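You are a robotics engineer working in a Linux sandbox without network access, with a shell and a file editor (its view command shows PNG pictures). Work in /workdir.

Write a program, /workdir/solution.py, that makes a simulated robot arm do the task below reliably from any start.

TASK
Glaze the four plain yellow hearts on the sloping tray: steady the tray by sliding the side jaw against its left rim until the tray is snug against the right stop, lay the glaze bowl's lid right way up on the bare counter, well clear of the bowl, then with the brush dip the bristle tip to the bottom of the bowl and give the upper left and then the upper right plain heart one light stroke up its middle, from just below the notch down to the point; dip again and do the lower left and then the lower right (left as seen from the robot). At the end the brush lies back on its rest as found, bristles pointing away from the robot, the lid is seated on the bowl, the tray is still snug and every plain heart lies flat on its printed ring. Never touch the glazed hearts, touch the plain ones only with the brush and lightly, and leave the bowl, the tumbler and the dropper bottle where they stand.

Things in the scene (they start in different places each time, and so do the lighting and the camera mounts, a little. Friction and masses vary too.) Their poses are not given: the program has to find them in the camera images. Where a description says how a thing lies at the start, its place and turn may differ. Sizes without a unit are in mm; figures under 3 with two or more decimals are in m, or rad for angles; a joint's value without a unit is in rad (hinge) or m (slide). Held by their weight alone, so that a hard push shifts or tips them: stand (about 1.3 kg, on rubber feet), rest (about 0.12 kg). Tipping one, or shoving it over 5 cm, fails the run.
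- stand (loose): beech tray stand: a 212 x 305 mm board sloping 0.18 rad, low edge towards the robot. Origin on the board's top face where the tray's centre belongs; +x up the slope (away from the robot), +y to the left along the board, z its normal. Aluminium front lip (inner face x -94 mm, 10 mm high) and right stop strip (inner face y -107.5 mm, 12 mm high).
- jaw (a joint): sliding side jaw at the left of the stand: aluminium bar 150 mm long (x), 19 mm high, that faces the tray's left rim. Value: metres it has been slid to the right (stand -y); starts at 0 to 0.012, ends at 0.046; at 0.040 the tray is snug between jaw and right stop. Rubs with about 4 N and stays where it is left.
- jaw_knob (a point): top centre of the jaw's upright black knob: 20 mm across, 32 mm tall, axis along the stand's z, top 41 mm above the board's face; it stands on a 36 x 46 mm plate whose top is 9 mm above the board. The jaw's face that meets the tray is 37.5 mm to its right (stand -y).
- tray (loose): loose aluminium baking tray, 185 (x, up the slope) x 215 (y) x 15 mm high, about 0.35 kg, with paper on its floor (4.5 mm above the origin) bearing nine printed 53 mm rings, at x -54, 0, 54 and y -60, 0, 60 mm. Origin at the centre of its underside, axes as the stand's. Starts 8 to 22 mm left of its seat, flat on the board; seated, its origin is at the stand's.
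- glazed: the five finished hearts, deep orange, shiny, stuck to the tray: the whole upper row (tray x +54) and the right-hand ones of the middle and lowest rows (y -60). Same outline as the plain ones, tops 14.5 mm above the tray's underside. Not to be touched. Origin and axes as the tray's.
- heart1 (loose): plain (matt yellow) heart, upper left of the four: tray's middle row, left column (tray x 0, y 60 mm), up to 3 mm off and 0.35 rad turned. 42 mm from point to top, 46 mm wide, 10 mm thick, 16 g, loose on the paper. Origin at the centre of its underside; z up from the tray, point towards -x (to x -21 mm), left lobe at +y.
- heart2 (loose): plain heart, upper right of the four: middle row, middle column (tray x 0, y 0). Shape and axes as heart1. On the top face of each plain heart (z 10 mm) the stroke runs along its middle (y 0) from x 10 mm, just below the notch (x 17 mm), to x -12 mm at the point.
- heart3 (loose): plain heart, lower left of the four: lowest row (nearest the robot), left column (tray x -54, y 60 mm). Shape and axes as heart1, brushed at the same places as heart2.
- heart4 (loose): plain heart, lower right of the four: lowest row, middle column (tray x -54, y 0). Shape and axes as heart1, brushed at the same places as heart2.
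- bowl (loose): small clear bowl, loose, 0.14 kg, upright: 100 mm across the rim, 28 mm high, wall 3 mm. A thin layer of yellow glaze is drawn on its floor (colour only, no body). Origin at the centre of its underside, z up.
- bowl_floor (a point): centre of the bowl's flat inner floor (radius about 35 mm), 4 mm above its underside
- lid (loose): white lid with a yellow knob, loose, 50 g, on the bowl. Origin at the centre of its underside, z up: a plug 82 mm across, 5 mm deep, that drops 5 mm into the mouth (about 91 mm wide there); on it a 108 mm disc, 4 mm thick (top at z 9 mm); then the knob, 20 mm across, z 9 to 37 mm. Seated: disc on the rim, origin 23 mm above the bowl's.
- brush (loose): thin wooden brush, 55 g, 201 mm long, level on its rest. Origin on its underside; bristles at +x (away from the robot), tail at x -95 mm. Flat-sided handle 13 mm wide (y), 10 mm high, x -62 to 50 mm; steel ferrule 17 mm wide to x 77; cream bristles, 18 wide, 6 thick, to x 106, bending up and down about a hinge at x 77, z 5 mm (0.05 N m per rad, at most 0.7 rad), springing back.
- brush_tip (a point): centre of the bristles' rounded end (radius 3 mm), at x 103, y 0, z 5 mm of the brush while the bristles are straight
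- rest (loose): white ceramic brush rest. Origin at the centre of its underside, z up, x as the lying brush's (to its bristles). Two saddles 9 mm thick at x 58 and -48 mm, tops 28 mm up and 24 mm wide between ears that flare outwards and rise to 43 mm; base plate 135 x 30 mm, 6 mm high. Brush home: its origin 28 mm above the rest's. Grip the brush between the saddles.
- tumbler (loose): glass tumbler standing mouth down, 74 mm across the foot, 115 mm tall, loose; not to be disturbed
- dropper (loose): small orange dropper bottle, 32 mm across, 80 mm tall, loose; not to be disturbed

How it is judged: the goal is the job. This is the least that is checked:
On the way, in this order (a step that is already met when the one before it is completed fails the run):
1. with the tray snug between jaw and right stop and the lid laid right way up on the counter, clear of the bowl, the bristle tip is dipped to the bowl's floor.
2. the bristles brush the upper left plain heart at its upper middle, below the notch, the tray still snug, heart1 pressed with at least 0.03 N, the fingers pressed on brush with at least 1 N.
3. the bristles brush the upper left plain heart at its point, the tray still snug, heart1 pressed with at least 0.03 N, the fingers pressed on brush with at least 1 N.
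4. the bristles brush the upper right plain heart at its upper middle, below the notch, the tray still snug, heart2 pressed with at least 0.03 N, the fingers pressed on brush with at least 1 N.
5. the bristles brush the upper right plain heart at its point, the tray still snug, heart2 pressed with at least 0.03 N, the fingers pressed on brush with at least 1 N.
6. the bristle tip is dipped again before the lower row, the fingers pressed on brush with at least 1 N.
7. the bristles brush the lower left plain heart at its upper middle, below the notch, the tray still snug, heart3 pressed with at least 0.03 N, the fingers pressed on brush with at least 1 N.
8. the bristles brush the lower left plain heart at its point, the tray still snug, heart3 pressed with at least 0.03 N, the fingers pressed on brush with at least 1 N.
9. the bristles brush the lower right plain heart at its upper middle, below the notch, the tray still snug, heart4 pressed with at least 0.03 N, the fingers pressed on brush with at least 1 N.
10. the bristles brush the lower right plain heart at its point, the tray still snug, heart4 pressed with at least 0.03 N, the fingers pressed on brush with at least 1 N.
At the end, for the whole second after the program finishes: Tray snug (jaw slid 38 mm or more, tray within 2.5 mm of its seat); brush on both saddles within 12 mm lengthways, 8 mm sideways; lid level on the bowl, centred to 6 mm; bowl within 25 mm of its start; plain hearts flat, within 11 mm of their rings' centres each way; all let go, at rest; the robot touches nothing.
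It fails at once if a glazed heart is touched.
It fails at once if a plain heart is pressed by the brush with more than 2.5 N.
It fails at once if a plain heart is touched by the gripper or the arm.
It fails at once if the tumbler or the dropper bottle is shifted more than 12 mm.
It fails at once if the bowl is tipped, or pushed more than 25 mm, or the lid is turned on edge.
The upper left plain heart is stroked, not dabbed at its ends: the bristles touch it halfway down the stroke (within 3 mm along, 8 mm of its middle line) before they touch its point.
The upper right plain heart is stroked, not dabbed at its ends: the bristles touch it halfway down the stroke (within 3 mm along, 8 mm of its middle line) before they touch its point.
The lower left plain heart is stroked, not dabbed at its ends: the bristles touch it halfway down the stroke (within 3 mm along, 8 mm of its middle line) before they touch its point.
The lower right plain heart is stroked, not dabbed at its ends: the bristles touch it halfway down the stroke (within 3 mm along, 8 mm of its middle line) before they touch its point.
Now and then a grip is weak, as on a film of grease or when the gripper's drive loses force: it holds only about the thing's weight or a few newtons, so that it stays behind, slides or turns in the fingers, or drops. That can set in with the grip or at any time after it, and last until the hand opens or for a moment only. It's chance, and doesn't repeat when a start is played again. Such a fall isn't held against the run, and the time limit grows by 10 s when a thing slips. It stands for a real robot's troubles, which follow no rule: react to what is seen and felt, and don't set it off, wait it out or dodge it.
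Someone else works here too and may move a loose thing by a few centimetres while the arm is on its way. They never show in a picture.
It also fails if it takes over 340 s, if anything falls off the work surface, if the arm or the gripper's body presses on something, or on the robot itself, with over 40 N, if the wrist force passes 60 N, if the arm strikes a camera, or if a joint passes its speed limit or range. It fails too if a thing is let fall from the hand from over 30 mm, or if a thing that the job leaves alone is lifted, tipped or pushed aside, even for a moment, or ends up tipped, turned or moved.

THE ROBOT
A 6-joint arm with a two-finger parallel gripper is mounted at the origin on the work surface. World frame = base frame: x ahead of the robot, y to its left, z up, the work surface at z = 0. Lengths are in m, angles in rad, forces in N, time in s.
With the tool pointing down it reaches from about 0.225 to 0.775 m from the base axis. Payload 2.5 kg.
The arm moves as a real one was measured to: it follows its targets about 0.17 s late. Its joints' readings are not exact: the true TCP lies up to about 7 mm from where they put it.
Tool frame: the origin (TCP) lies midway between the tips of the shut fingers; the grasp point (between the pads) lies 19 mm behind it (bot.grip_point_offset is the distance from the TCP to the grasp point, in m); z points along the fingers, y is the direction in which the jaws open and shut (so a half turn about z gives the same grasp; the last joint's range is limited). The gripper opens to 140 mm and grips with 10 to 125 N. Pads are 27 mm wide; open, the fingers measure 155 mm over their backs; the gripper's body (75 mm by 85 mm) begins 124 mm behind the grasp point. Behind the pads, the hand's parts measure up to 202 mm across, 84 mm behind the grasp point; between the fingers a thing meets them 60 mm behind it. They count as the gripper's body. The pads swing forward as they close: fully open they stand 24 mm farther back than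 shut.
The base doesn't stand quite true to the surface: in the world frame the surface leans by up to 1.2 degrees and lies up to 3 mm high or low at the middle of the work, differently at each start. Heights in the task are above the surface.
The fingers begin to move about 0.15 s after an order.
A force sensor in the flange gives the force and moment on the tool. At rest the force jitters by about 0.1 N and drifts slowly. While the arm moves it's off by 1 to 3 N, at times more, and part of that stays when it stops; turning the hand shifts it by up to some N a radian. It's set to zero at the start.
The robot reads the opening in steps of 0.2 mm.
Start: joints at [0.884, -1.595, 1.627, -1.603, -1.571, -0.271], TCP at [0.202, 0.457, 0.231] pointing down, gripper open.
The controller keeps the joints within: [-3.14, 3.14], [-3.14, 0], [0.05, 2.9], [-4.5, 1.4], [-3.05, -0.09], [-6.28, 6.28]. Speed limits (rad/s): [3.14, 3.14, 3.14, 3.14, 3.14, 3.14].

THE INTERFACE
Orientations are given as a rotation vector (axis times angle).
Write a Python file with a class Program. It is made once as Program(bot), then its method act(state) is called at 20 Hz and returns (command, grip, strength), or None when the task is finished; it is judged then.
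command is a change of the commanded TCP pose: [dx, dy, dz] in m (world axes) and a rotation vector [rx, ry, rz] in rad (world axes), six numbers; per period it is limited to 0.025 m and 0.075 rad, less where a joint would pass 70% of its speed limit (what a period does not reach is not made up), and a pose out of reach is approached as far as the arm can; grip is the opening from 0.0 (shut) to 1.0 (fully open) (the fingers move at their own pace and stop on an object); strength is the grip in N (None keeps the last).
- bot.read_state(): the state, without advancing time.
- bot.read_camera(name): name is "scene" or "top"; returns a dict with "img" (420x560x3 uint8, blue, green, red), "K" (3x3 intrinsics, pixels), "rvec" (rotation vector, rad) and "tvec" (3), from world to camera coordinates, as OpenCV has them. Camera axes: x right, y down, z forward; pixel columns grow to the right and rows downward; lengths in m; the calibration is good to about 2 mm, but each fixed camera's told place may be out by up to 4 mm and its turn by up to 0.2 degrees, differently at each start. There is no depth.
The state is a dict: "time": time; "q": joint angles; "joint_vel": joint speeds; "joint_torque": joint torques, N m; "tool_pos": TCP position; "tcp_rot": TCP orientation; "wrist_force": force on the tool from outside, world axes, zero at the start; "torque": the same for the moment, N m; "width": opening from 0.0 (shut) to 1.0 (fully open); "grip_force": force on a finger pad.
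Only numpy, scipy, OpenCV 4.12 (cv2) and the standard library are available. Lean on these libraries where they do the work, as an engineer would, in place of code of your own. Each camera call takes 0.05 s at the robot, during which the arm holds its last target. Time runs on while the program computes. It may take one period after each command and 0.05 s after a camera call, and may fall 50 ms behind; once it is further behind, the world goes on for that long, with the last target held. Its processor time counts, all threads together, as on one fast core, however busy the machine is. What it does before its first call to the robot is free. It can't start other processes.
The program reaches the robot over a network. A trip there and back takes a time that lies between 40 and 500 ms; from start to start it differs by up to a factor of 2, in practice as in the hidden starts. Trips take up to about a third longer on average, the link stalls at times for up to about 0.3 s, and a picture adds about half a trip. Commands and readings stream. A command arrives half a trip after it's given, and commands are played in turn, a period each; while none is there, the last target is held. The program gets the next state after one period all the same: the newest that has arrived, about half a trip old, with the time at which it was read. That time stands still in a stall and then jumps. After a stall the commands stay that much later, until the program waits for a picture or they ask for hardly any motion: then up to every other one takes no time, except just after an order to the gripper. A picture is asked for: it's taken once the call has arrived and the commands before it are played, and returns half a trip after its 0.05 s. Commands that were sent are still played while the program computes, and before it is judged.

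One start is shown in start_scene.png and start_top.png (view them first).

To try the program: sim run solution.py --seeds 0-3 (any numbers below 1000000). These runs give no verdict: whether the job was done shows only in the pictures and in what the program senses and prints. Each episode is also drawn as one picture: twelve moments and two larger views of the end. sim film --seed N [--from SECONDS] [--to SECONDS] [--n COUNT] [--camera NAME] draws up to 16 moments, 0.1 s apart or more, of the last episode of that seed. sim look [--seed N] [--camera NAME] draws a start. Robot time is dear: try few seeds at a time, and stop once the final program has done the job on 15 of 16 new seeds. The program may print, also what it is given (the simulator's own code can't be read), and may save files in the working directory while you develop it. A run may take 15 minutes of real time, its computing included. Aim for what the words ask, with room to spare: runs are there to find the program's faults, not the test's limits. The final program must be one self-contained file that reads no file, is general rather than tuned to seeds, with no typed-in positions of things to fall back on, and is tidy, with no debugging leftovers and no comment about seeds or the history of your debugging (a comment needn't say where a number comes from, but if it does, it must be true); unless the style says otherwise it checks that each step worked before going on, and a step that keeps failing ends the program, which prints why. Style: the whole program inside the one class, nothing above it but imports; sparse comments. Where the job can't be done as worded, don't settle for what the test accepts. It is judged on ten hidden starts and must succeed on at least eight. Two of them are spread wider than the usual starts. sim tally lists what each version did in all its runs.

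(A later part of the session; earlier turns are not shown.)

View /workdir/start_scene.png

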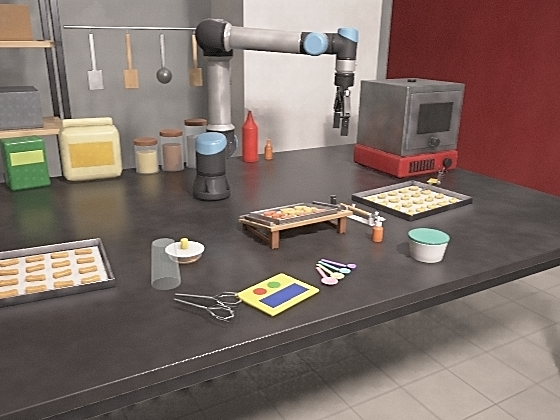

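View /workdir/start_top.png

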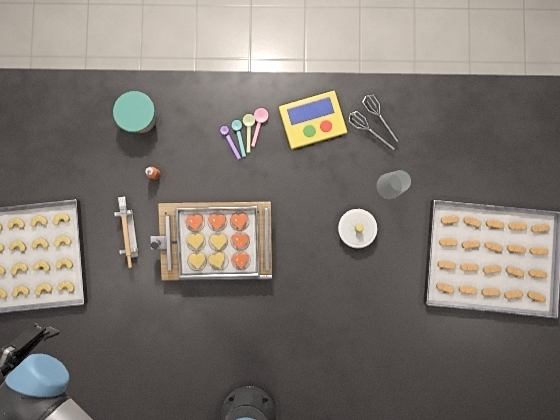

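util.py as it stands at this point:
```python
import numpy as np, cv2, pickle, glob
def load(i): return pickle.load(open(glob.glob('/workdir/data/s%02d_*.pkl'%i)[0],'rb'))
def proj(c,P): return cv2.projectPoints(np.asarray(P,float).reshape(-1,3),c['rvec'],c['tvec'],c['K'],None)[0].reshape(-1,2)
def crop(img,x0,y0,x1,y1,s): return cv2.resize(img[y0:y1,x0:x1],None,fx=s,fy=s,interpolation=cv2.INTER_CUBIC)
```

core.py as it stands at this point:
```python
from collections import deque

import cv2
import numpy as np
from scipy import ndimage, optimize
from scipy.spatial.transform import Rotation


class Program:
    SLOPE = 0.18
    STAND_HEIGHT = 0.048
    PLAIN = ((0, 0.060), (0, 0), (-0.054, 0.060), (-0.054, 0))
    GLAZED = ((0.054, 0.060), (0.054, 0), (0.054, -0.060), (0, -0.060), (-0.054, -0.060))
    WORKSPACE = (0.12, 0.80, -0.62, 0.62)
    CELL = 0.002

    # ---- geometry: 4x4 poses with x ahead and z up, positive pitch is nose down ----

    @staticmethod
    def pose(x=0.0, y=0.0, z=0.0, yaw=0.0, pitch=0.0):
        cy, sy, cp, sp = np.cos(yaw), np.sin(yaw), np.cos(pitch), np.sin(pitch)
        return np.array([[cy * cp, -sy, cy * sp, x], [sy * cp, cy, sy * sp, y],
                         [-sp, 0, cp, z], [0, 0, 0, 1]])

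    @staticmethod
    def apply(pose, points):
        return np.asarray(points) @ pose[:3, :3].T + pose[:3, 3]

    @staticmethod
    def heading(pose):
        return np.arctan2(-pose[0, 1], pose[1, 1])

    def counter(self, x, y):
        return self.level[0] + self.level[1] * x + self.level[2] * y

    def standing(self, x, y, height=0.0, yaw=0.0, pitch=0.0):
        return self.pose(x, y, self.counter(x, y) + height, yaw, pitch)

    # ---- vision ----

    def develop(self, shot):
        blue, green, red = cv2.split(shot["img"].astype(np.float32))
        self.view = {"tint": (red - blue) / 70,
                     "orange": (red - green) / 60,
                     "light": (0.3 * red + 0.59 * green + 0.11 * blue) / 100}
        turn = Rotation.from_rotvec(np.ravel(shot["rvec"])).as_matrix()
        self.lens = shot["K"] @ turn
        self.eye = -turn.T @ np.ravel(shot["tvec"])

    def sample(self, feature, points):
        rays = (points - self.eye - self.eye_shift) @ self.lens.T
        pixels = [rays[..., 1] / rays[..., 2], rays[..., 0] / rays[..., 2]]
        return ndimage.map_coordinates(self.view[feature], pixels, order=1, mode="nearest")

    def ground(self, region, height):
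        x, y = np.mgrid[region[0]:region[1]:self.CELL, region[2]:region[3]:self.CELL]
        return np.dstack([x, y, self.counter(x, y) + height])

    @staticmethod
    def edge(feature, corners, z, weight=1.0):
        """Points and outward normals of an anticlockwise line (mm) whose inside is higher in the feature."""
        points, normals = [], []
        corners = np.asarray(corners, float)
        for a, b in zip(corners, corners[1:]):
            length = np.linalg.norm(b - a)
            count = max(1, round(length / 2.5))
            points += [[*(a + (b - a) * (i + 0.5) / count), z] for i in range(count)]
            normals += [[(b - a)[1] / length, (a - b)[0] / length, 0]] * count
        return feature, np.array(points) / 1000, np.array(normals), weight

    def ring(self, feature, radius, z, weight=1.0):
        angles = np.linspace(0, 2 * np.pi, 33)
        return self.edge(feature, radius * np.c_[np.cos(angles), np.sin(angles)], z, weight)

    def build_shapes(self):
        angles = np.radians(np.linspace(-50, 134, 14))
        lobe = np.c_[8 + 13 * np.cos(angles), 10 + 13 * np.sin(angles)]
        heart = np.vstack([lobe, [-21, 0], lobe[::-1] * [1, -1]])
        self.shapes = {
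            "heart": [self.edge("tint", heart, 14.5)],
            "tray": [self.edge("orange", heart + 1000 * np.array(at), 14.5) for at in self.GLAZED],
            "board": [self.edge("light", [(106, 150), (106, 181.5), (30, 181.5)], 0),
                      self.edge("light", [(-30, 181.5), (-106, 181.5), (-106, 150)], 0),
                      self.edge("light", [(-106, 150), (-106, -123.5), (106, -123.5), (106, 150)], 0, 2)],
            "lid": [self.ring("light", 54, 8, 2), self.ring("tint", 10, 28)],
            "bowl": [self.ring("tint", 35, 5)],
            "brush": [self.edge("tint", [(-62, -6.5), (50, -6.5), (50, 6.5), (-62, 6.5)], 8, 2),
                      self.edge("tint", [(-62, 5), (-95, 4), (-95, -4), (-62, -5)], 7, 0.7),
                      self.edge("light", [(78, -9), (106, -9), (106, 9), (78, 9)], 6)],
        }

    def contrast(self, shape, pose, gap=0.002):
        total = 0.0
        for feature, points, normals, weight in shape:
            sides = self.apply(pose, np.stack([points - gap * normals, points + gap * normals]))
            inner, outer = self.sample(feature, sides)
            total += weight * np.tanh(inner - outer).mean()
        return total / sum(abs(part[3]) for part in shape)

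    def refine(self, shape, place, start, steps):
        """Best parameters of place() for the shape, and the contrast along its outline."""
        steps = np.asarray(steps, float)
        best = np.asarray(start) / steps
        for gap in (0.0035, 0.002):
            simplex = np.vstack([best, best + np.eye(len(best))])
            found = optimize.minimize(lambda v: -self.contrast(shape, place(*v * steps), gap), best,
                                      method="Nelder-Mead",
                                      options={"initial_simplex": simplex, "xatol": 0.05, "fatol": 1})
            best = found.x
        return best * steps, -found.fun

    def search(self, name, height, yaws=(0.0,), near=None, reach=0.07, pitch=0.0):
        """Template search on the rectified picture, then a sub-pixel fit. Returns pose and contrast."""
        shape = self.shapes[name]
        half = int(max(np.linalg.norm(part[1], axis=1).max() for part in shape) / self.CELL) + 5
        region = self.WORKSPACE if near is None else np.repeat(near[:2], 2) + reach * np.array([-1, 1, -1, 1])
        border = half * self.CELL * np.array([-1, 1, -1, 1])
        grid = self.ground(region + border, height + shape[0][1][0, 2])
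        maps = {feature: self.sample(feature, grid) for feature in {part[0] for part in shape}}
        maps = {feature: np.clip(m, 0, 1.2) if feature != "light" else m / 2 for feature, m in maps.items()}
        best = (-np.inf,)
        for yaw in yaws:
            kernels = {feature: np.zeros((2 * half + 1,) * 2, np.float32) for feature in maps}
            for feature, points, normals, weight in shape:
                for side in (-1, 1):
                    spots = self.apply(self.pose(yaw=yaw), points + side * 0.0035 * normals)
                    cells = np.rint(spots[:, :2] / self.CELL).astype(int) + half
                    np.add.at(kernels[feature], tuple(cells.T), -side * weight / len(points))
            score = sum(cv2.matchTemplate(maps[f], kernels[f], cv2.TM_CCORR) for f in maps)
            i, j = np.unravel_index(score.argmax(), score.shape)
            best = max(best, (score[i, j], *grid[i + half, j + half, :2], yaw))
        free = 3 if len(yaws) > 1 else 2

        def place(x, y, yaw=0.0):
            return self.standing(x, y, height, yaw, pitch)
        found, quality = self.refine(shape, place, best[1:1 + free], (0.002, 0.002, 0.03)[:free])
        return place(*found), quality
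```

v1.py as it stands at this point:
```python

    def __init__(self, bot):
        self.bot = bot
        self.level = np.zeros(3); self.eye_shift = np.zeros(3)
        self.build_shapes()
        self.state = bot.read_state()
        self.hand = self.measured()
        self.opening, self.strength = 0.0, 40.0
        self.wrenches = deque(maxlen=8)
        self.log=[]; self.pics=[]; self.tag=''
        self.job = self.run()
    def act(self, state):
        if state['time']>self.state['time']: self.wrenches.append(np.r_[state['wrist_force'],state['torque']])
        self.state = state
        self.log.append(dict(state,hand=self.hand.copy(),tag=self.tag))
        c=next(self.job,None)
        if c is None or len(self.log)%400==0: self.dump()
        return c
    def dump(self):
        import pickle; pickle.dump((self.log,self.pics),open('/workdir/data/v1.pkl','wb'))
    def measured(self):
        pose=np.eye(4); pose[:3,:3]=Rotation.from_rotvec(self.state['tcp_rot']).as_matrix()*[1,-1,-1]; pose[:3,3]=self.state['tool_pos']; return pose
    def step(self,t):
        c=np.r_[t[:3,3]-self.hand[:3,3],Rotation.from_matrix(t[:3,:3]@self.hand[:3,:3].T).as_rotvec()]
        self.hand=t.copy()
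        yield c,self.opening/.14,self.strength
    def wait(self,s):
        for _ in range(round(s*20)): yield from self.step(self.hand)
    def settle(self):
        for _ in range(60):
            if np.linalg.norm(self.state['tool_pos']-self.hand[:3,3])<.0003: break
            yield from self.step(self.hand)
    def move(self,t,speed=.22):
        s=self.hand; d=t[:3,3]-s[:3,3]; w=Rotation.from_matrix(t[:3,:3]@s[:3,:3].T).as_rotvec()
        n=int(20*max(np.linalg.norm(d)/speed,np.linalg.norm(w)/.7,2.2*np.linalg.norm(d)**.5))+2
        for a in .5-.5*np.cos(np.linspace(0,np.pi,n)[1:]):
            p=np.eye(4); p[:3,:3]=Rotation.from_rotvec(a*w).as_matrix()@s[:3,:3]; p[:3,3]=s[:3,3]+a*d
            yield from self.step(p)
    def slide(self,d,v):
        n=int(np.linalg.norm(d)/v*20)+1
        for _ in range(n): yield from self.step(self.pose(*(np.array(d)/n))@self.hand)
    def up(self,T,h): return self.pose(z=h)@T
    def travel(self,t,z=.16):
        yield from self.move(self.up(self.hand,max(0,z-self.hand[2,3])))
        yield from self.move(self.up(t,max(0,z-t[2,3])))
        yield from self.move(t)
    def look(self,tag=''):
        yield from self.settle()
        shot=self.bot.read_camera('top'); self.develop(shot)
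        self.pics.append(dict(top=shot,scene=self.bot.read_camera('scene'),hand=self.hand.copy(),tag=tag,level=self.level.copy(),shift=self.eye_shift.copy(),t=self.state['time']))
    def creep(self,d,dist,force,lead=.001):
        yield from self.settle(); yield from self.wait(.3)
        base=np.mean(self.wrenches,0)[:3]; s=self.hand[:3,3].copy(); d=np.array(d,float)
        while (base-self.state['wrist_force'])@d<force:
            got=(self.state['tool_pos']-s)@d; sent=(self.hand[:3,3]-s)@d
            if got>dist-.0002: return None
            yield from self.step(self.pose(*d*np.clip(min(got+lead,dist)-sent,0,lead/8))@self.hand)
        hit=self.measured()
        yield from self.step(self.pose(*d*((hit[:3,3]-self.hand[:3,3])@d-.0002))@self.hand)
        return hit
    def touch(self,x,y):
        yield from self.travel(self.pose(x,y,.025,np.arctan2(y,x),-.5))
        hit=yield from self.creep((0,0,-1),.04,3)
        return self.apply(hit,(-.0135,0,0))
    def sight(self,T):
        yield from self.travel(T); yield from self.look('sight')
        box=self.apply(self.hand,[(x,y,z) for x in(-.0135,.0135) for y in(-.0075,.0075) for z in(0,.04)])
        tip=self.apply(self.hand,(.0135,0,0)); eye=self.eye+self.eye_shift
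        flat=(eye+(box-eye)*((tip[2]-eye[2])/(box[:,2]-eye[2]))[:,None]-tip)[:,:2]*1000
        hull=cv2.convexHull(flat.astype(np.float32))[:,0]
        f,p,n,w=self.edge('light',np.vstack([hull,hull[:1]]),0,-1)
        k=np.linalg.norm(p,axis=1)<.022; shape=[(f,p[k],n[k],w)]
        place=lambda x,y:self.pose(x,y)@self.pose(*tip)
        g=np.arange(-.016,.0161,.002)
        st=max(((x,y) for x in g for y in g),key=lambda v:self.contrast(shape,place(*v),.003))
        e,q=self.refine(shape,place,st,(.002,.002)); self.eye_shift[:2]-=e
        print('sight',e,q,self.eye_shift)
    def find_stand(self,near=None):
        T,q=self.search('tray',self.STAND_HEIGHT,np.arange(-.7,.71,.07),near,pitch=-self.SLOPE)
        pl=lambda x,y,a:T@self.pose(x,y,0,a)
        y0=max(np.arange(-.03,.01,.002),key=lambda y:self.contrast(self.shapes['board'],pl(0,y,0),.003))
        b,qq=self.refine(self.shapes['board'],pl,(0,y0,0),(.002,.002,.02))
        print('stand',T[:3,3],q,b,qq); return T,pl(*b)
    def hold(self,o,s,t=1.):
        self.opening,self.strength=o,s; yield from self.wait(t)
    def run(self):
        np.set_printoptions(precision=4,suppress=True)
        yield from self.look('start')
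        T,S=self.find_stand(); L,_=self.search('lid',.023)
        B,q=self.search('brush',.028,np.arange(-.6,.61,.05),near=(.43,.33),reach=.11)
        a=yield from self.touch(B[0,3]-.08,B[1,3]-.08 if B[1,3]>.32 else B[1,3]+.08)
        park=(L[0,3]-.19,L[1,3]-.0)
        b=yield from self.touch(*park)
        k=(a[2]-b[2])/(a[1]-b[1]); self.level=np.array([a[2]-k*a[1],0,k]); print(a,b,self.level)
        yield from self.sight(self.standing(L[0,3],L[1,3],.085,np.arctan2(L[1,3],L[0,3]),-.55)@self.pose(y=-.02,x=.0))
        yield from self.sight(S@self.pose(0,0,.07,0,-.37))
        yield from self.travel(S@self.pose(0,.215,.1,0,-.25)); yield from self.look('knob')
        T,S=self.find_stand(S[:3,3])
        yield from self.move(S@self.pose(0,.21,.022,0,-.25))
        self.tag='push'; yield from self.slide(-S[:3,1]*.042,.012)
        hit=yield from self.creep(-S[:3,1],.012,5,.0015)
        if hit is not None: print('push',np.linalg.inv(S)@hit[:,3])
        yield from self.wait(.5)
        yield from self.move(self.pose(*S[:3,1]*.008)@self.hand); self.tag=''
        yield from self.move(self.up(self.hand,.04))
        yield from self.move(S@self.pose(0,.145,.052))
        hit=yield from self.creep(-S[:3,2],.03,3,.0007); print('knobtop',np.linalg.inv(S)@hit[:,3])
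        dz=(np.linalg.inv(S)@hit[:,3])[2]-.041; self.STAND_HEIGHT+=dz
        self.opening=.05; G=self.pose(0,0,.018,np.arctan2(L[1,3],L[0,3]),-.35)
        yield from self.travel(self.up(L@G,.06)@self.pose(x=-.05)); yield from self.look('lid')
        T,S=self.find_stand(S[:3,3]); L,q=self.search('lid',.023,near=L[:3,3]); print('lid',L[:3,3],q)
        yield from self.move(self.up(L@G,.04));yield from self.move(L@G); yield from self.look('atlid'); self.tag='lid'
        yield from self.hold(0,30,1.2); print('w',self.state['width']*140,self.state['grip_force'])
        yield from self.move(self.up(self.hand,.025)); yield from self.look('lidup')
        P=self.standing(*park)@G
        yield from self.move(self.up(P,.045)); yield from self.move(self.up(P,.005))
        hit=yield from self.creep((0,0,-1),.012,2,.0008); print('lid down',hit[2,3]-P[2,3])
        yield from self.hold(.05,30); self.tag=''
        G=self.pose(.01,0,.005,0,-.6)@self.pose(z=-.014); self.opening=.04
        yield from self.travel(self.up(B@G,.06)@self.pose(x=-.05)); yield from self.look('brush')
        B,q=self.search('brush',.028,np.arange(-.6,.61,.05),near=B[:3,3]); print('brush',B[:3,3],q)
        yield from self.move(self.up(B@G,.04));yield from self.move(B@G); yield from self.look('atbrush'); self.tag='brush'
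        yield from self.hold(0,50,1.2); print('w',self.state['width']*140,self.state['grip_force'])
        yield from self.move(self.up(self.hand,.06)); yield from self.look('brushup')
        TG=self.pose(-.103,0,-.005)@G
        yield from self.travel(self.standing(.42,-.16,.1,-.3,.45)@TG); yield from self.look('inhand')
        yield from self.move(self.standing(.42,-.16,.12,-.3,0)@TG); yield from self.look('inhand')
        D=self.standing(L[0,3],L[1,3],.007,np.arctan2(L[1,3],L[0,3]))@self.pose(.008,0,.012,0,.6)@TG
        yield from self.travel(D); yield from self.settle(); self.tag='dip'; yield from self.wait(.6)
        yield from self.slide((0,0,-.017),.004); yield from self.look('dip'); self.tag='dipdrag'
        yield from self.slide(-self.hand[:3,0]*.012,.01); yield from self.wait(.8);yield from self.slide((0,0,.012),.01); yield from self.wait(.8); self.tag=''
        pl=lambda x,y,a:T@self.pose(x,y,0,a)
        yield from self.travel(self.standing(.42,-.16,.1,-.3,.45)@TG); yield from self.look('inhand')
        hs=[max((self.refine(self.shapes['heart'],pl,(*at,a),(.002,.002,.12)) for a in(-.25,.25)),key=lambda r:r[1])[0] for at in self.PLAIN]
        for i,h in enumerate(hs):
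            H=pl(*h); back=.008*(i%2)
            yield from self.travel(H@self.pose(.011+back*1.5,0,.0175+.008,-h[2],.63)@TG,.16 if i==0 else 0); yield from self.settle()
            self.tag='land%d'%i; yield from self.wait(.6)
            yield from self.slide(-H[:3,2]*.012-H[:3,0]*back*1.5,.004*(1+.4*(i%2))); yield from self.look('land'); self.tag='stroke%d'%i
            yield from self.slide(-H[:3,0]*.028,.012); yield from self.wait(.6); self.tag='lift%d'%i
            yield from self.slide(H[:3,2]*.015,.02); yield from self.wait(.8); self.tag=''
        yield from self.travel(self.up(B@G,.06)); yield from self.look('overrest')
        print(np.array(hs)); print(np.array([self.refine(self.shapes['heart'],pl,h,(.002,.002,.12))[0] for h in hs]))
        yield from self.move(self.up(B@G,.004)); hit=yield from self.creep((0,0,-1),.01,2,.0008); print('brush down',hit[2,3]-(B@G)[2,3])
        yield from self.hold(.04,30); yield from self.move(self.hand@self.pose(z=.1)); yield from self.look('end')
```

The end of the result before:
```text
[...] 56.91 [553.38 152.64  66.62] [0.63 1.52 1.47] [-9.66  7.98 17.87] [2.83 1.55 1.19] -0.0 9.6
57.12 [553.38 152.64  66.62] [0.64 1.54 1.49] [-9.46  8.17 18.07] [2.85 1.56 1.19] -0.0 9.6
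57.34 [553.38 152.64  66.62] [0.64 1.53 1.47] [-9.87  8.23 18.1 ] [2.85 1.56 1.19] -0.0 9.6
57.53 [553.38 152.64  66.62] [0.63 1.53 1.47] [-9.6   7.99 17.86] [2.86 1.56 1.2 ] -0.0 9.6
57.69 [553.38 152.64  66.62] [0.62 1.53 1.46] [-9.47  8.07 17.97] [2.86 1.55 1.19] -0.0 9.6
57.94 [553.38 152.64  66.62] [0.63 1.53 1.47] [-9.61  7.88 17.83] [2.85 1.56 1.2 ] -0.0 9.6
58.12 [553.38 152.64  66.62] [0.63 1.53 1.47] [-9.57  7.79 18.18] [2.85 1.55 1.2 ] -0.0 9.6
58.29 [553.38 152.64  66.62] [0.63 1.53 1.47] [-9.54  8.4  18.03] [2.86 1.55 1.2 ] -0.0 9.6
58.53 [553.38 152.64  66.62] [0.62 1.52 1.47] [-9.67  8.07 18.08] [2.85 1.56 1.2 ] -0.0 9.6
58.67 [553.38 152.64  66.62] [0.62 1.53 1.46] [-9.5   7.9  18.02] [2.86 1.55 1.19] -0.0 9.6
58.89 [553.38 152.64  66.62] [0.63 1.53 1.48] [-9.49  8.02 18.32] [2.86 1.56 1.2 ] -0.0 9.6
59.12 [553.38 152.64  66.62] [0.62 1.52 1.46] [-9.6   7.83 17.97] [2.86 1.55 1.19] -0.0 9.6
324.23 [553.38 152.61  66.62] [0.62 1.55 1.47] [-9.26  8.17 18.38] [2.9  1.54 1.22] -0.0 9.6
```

```bash
cd /workdir; python3 - <<'E'
s=open('core.py').read()
s=s.replace('''        turn = Rotation.from_rotvec(np.ravel(shot["rvec"])).as_matrix()
        self.lens = shot["K"] @ turn
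        self.eye = -turn.T @ np.ravel(shot["tvec"])
''','''        turn = Rotation.from_rotvec(np.ravel(shot["rvec"])).as_matrix()
        self.told = shot["K"] @ turn, -turn.T @ np.ravel(shot["tvec"])

    def camera(self, correction):
        return self.told[0] @ self.pose(yaw=correction[3])[:3, :3], self.told[1] + correction[:3]

    def project(self, points, correction):
        lens, eye = self.camera(correction)
        rays = (points - eye) @ lens.T
        return np.array([rays[..., 1] / rays[..., 2], rays[..., 0] / rays[..., 2]])
''').replace('''        rays = (points - self.eye - self.eye_shift) @ self.lens.T
        pixels = [rays[..., 1] / rays[..., 2], rays[..., 0] / rays[..., 2]]
''','''        pixels = self.project(points, self.correction)
''')
open('core.py','w').write(s)
s=open('v1.py').read()
s=s.replace("self.eye_shift = np.zeros(3)","self.correction = np.zeros(4); self.sights=[]").replace("shift=self.eye_shift.copy()","corr=self.correction.copy()").replace("eye=self.eye+self.eye_shift","eye=self.camera(self.correction)[1]")
s=s.replace("self.eye_shift[:2]-=e\n        print('sight',e,q,self.eye_shift)","""self.sights.append((tip,self.project(tip+[*e,0],self.correction)))
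        self.correction=optimize.least_squares(lambda c:np.concatenate([(self.project(t,c)-u)/.2 for t,u in self.sights]+[c/[.008,.008,.007,.007]]),np.zeros(4)).x
        print('sight',e,q,self.correction)""")
s=s.replace("while (base-self","t0=self.state['time']\n        while (base-self").replace("if got>dist-.0002:","if got>dist-.0002 or self.state['time']>t0+25:")
a=s.index("        yield from self.move(S@self.pose(0,.145,.052))"); b=s.index("        self.opening=.05; G")
blk=s[a:b]; s=s[:a]+s[b:]
s=s.replace("        yield from self.move(S@self.pose(0,.21,.022,0,-.25))",blk.replace('.145,.052','.179,.063')+"        T,S=self.find_stand(S[:3,3]); print('H',self.STAND_HEIGHT)\n        yield from self.move(S@self.pose(0,.21,.055,0,-.25))\n        yield from self.move(S@self.pose(0,.21,.025,0,-.25)); yield from self.settle()")
s=s.replace("S@self.pose(0,0,.07,0,-.37)","S@self.pose(0,0,.08,0,-.37)")
open('v1.py','w').write(s)
E
cat core.py v1.py > dev.py; sim run dev.py --seeds 3
```

```text
seed 3: ran (205.75 s, 0.56 s of it while the program computed)
  peaks (forces smoothed over 0.04 s; joint_speed as a share of its limit): {'wrist_N': 19.99, 'joint_speed': 0.59}
  printed:
    stand [ 0.5586 -0.0021  0.048 ] 0.33084893226623535 [ 0.0005 -0.0157 -0.0032] 0.6810020208358765
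    [ 0.3589  0.3172 -0.0004] [ 0.2616 -0.3461 -0.0064] [-0.0033  0.      0.009 ]
    sight [-0.0031  0.0004] 0.6479762196540833 [ 0.0029 -0.0003  0.     -0.0007]
    sight [-0.0002 -0.0029] 0.7401744723320007 [ 0.0026  0.0021  0.0079 -0.0023]
    stand [0.5619 0.0004 0.0447] 0.3223142921924591 [ 0.0005 -0.0129 -0.0042] 0.5711079835891724
    knobtop [0.0001 0.179  0.0543 1.    ]
    stand [0.5608 0.0001 0.058 ] 0.3273739814758301 [ 0.0005 -0.016  -0.0012] 0.6812975406646729
    H 0.06130306522253492
    stand [ 0.5597 -0.0215  0.0579] 0.32940858602523804 [ 0.0026 -0.0014  0.0012] 0.6698766946792603
    lid [ 0.462  -0.3571  0.0165] 0.6349428296089172
    w 18.126 32.128973090366344
    lid down -0.004314563911023835
    brush [0.4496 0.41   0.0284] 0.33288007974624634
    w 10.773000000000001 50.86628973484039
    [[-0.0022  0.0594 -0.0536]
     [ 0.0004  0.0013 -0.1358]
     [-0.0536  0.0612 -0.3094]
     [-0.0513 -0.0013  0.2489]]
    [[-0.0021  0.0594 -0.0537]
     [ 0.0004  0.0011 -0.1712]
     [-0.0534  0.0614 -0.3442]
     [-0.0513 -0.0013  0.2591]]
    brush down 0.00011964346671793774
seed 3 drawn, picture: /workdir/pics/film_20_3.png
1 run
```

```bash
cd /workdir; cp data/v1.pkl data/v1_3.pkl; cat >> util.py <<'E'
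def plot(series,w=1500,h=170,marks=()):
    rows=[]
    for name,ys in series:
        im=np.full((h,w,3),255,np.uint8); ys=np.asarray(ys,float); ys=ys.reshape(len(ys),-1); lo,hi=ys.min(),ys.max()+1e-9
        X=np.linspace(0,w-1,len(ys))
        for i,t in marks: cv2.line(im,(int(X[i]),0),(int(X[i]),h),(200,200,200)); cv2.putText(im,t,(int(X[i]),h-3),0,.35,(0,0,0))
        if lo<0<hi: y=int(h-5-(0-lo)/(hi-lo)*(h-10)); cv2.line(im,(0,y),(w,y),(170,170,170))
        for y,c in zip(ys.T,[(0,0,255),(0,160,0),(255,0,0)]): cv2.polylines(im,[np.c_[X,h-5-(y-lo)/(hi-lo)*(h-10)].astype(np.int32)],False,c)
        cv2.putText(im,'%s %.3f..%.3f'%(name,lo,hi),(5,14),0,.5,(0,0,0)); im[-1]=0; rows.append(im)
    return np.vstack(rows)
def traces(L,h=170):
    m=[(i,l['tag']) for i,l in enumerate(L) if i==0 or l['tag']!=L[i-1]['tag']]
    F=np.array([l['wrist_force'] for l in L]); T=np.array([l['torque'] for l in L]); P=np.array([l['tool_pos'] for l in L])
    return plot([('pos',(P-P[0])*1e3),('F',F-F[:10].mean(0)),('T',T-T[:10].mean(0))],marks=m,h=h)
E
python3 -c "
from util import *
log,pics=pickle.load(open('data/v1.pkl','rb'))
print([(p['tag'],round(p['t'])) for p in pics])
sel=lambda *t:[l for l in log if l['tag'] in t]
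cv2.imwrite('m.png',np.vstack([traces(sel('push'),130),traces(sel('dip','dipdrag'),130),traces(sel('land0','stroke0','lift0'),130),traces(sel('land1','stroke1','lift1'),130),traces(sel('land2','stroke2','lift2'),130)]))
ims=[]
for p in pics:
  if p['tag'] in('atlid','lidup','brush','atbrush','brushup','inhand','dip','land','overrest','end','lid'):
    x,y=proj(p['top'],p['hand'][:3,3])[0].astype(int); im=crop(p['top']['img'],x-50,y-60,x+50,y+40,4); cv2.putText(im,p['tag'],(5,15),0,.6,(0,255,0)); ims.append(im)
ims+=[ims[0]*0]*4
cv2.imwrite('m2.png',np.vstack([np.hstack(ims[i:i+4]) for i in range(0,16,4)]))
"
```

View /workdir/m.png

View /workdir/m2.png

```text
[('start', 0), ('sight', 37), ('sight', 42), ('knob', 45), ('lid', 93), ('atlid', 95), ('lidup', 99), ('brush', 115), ('atbrush', 118), ('brushup', 121), ('inhand', 126), ('inhand', 129), ('dip', 138), ('inhand', 146), ('land', 153), ('land', 164), ('land', 175), ('land', 186), ('overrest', 196), ('end', 203)]
```

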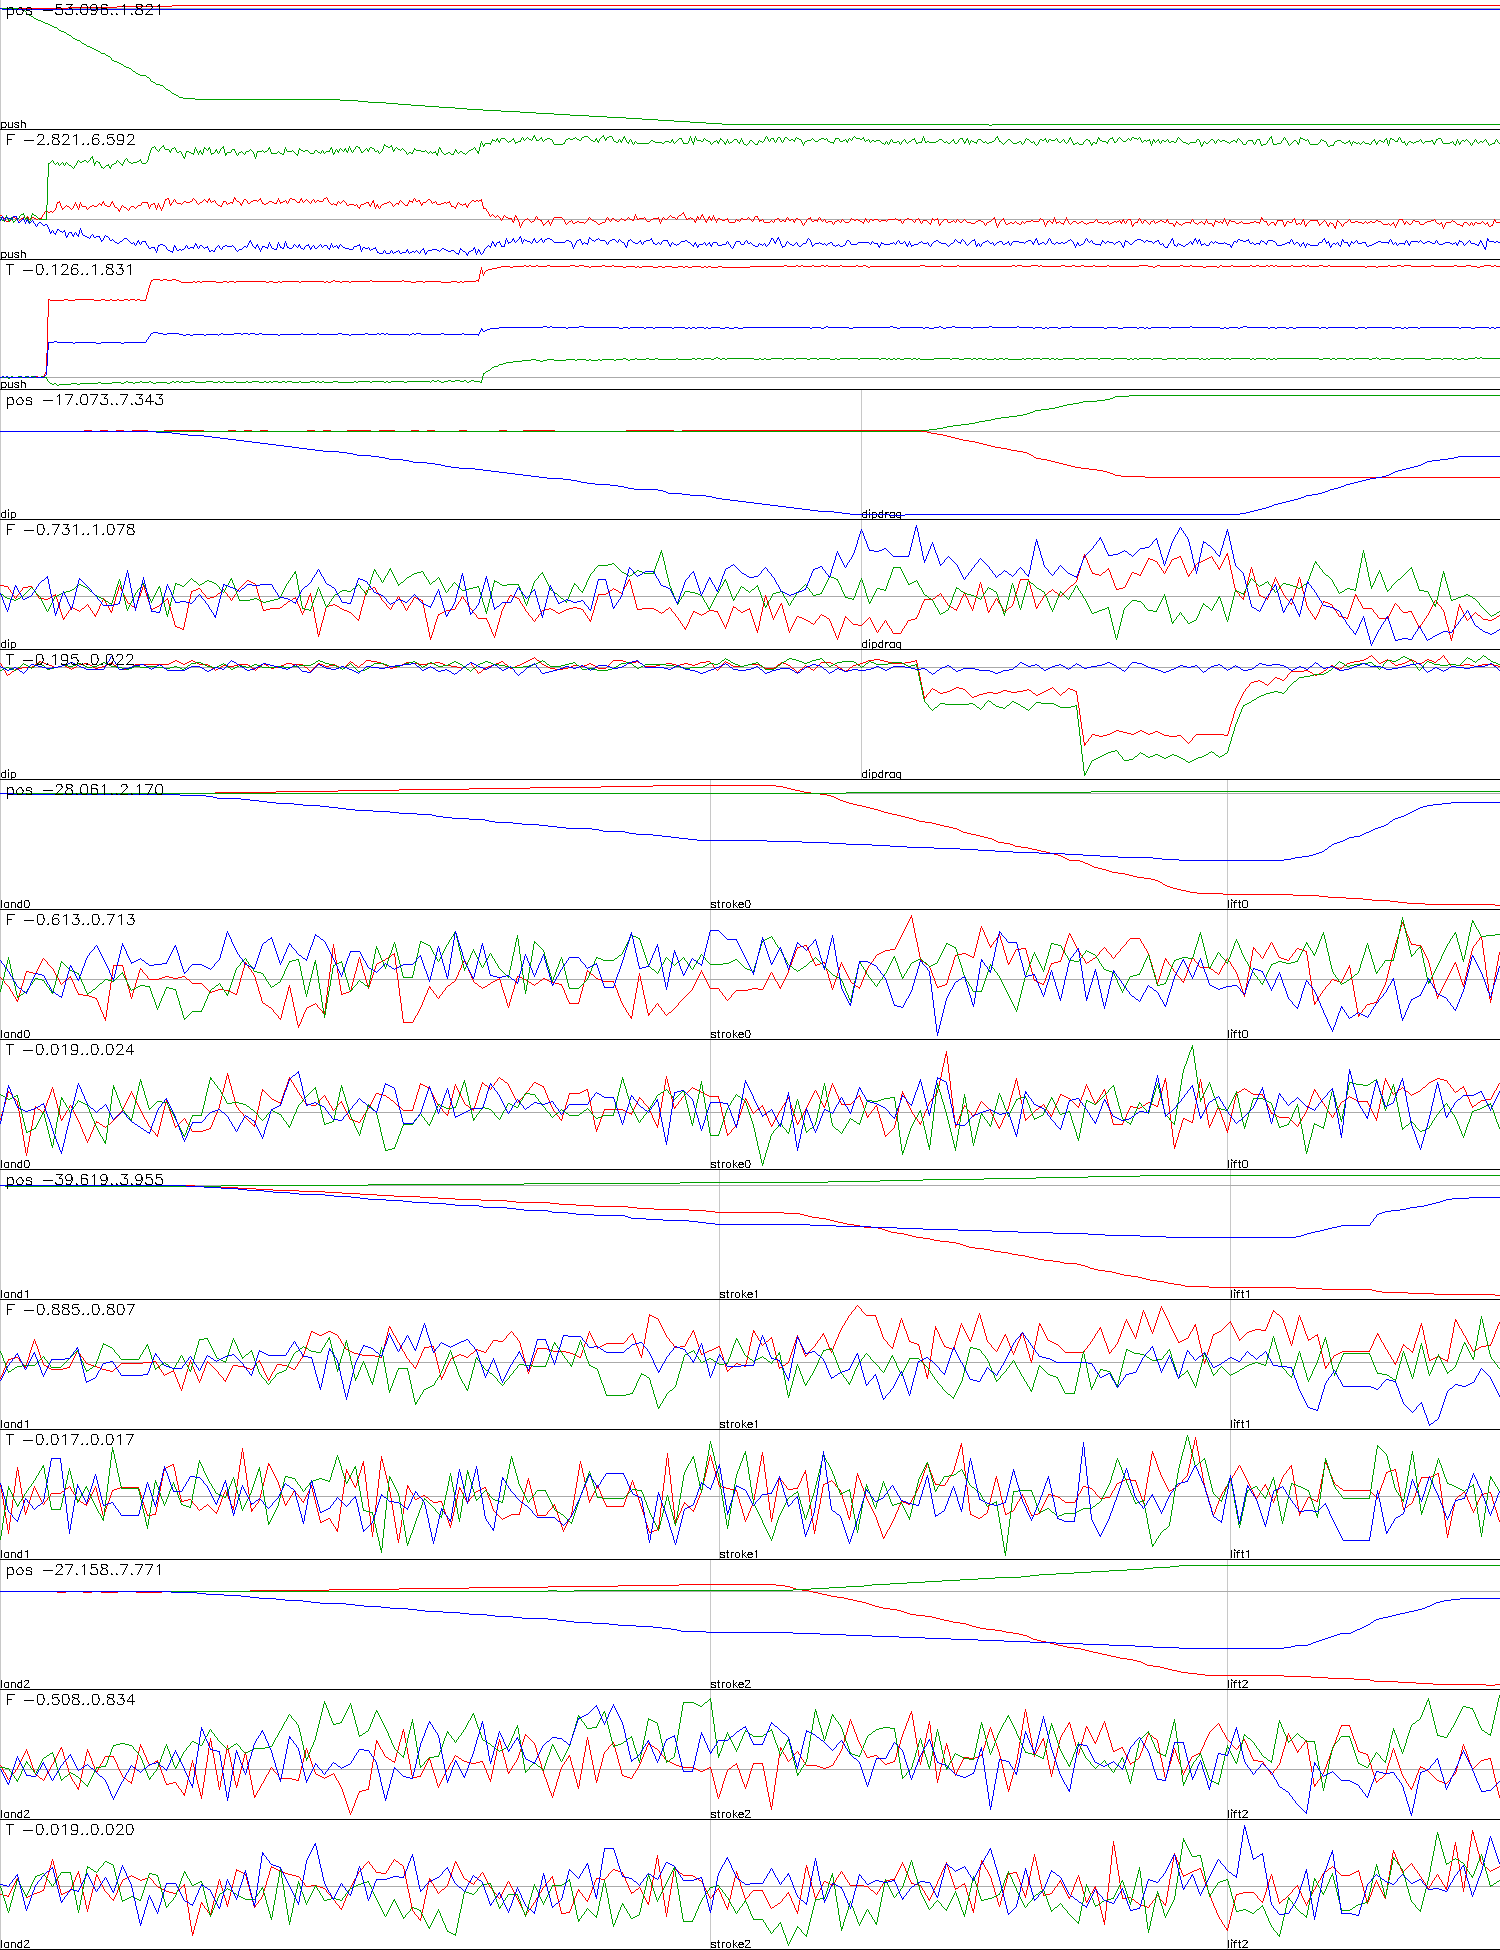

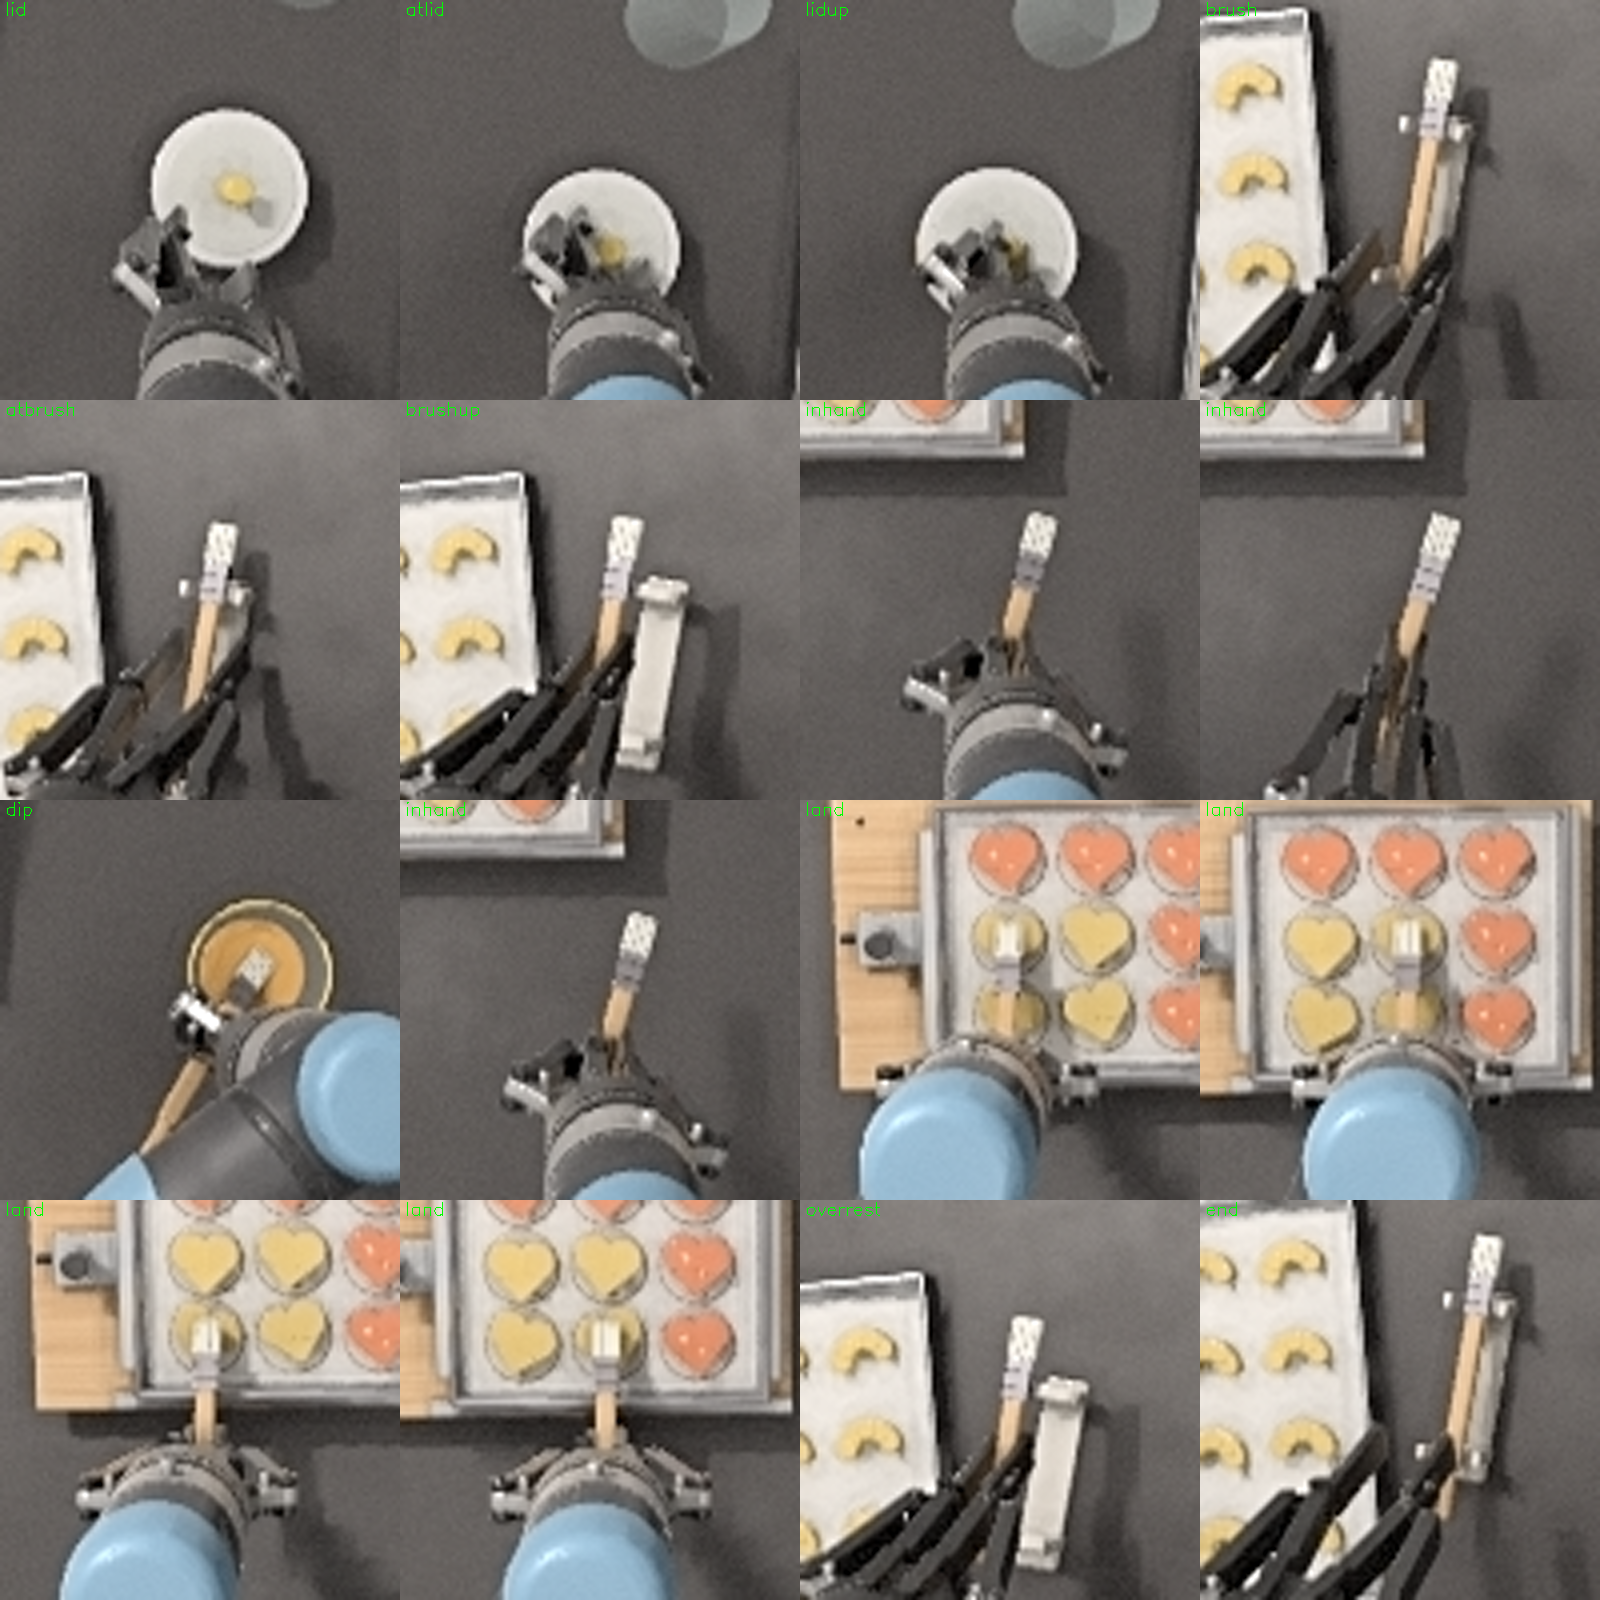

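```bash
cd /workdir; cat > t3.py <<'E'
from util import *
import core
P=core.Program(); P.level=np.array([-.0095,.02,.006]); P.build_shapes()
log,pics=pickle.load(open('data/v1_3.pkl','rb'))
g=lambda t:[p for p in pics if p['tag']==t]
def ortho(p,T,z,s=4,X=(120,-110),Y=(60,-60)):
    P.develop(p['top']); x,y=np.mgrid[X[0]:X[1]:-1/s,Y[0]:Y[1]:-1/s]
    uv=P.project(P.apply(T,np.dstack([x,y,x*0+z])/1e3),p['corr']).astype(np.float32)
    im=cv2.remap(p['top']['img'],uv[1],uv[0],cv2.INTER_CUBIC)
    im[(np.abs(x-np.round(x/10)*10)<.3)&(np.abs(y-np.round(y/10)*10)<.3)]=(0,0,255); im[(np.abs(x)<.1)|(np.abs(y)<.1)]=(255,0,0); return im
p=g('brush')[0]; P.correction=p['corr']; P.develop(pics[0]['top']); B,q=P.search('brush',.028,np.arange(-.6,.61,.05),near=(.45,.41)); print(B,q)
L,q=P.search('lid',.023); print(L)
cv2.imwrite('m.png',np.hstack([ortho(pics[0],B,8)*0+ortho(dict(pics[0],corr=p['corr']),B,8),ortho(g('brushup')[0],B,-22),ortho(g('inhand')[0],L,-18),ortho(g('inhand')[0],L,5)]))
E
python3 t3.py
```

View /workdir/m.png

```text
[[ 0.99283562  0.11948819  0.          0.44948118]
 [-0.11948819  0.99283562 -0.          0.40917945]
 [-0.          0.          1.          0.0299447 ]
 [ 0.          0.          0.          1.        ]] 0.3841674029827118
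[[ 1.         -0.          0.          0.46179488]
 [ 0.          1.          0.         -0.35599396]
 [-0.          0.          1.          0.02059993]
 [ 0.          0.          0.          1.        ]]
```

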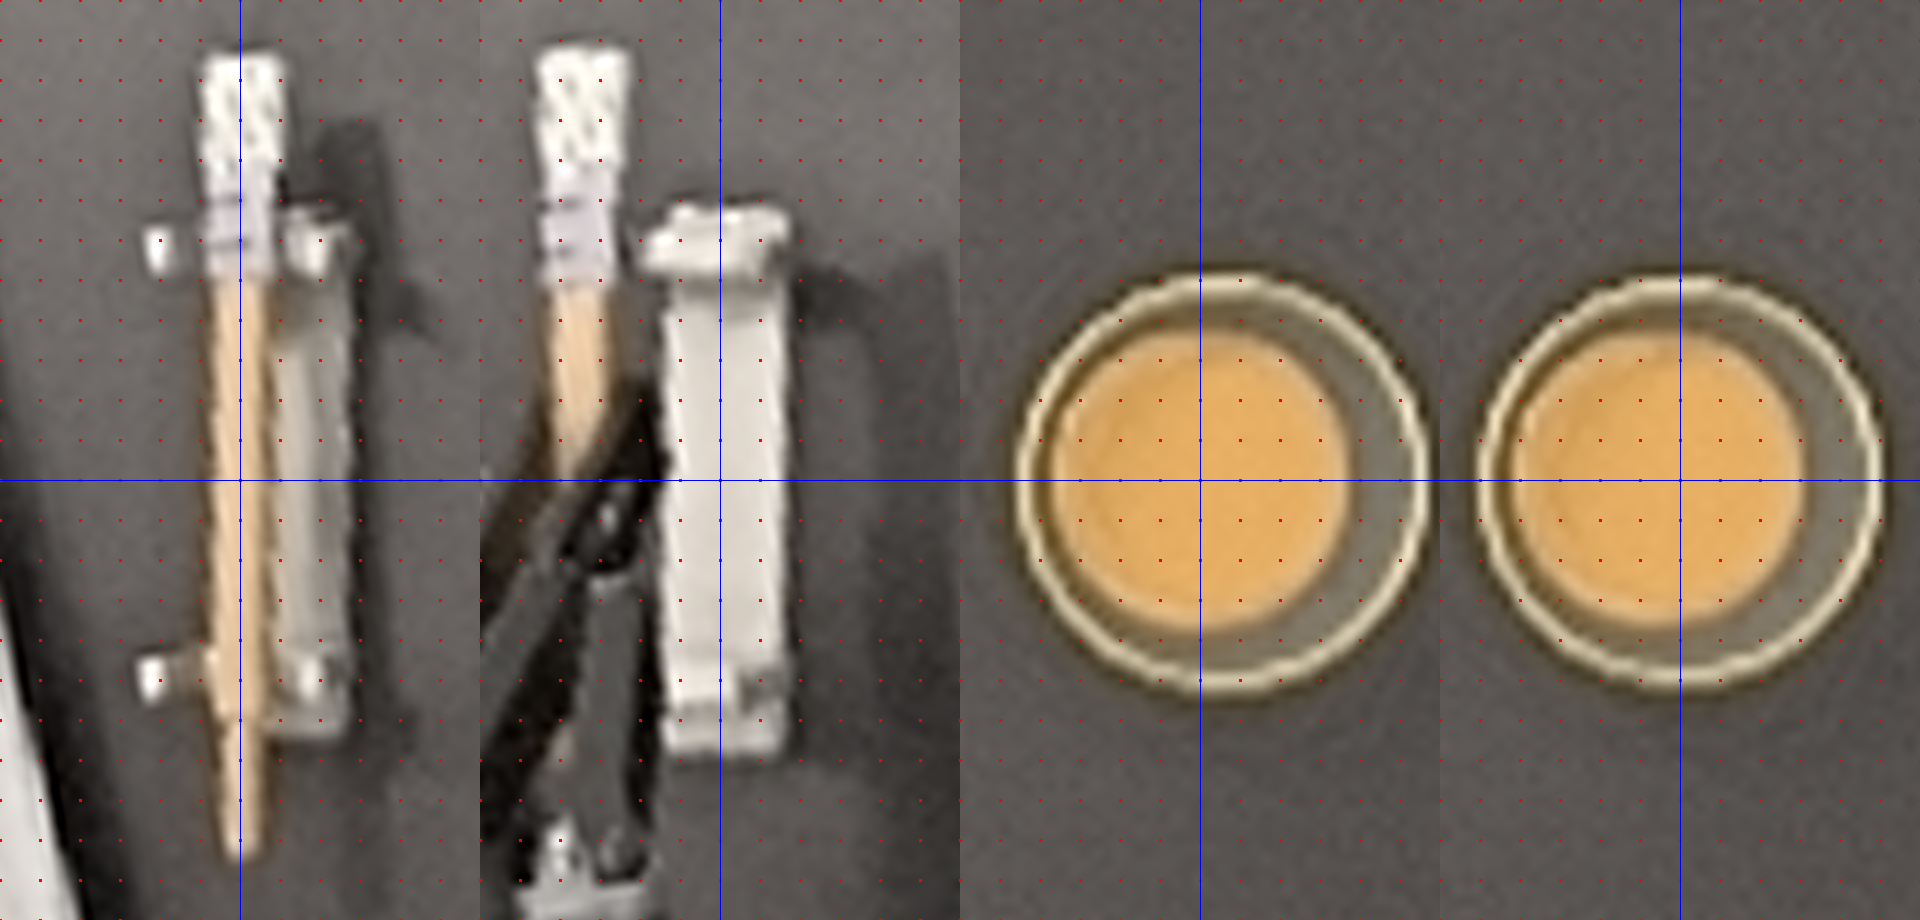

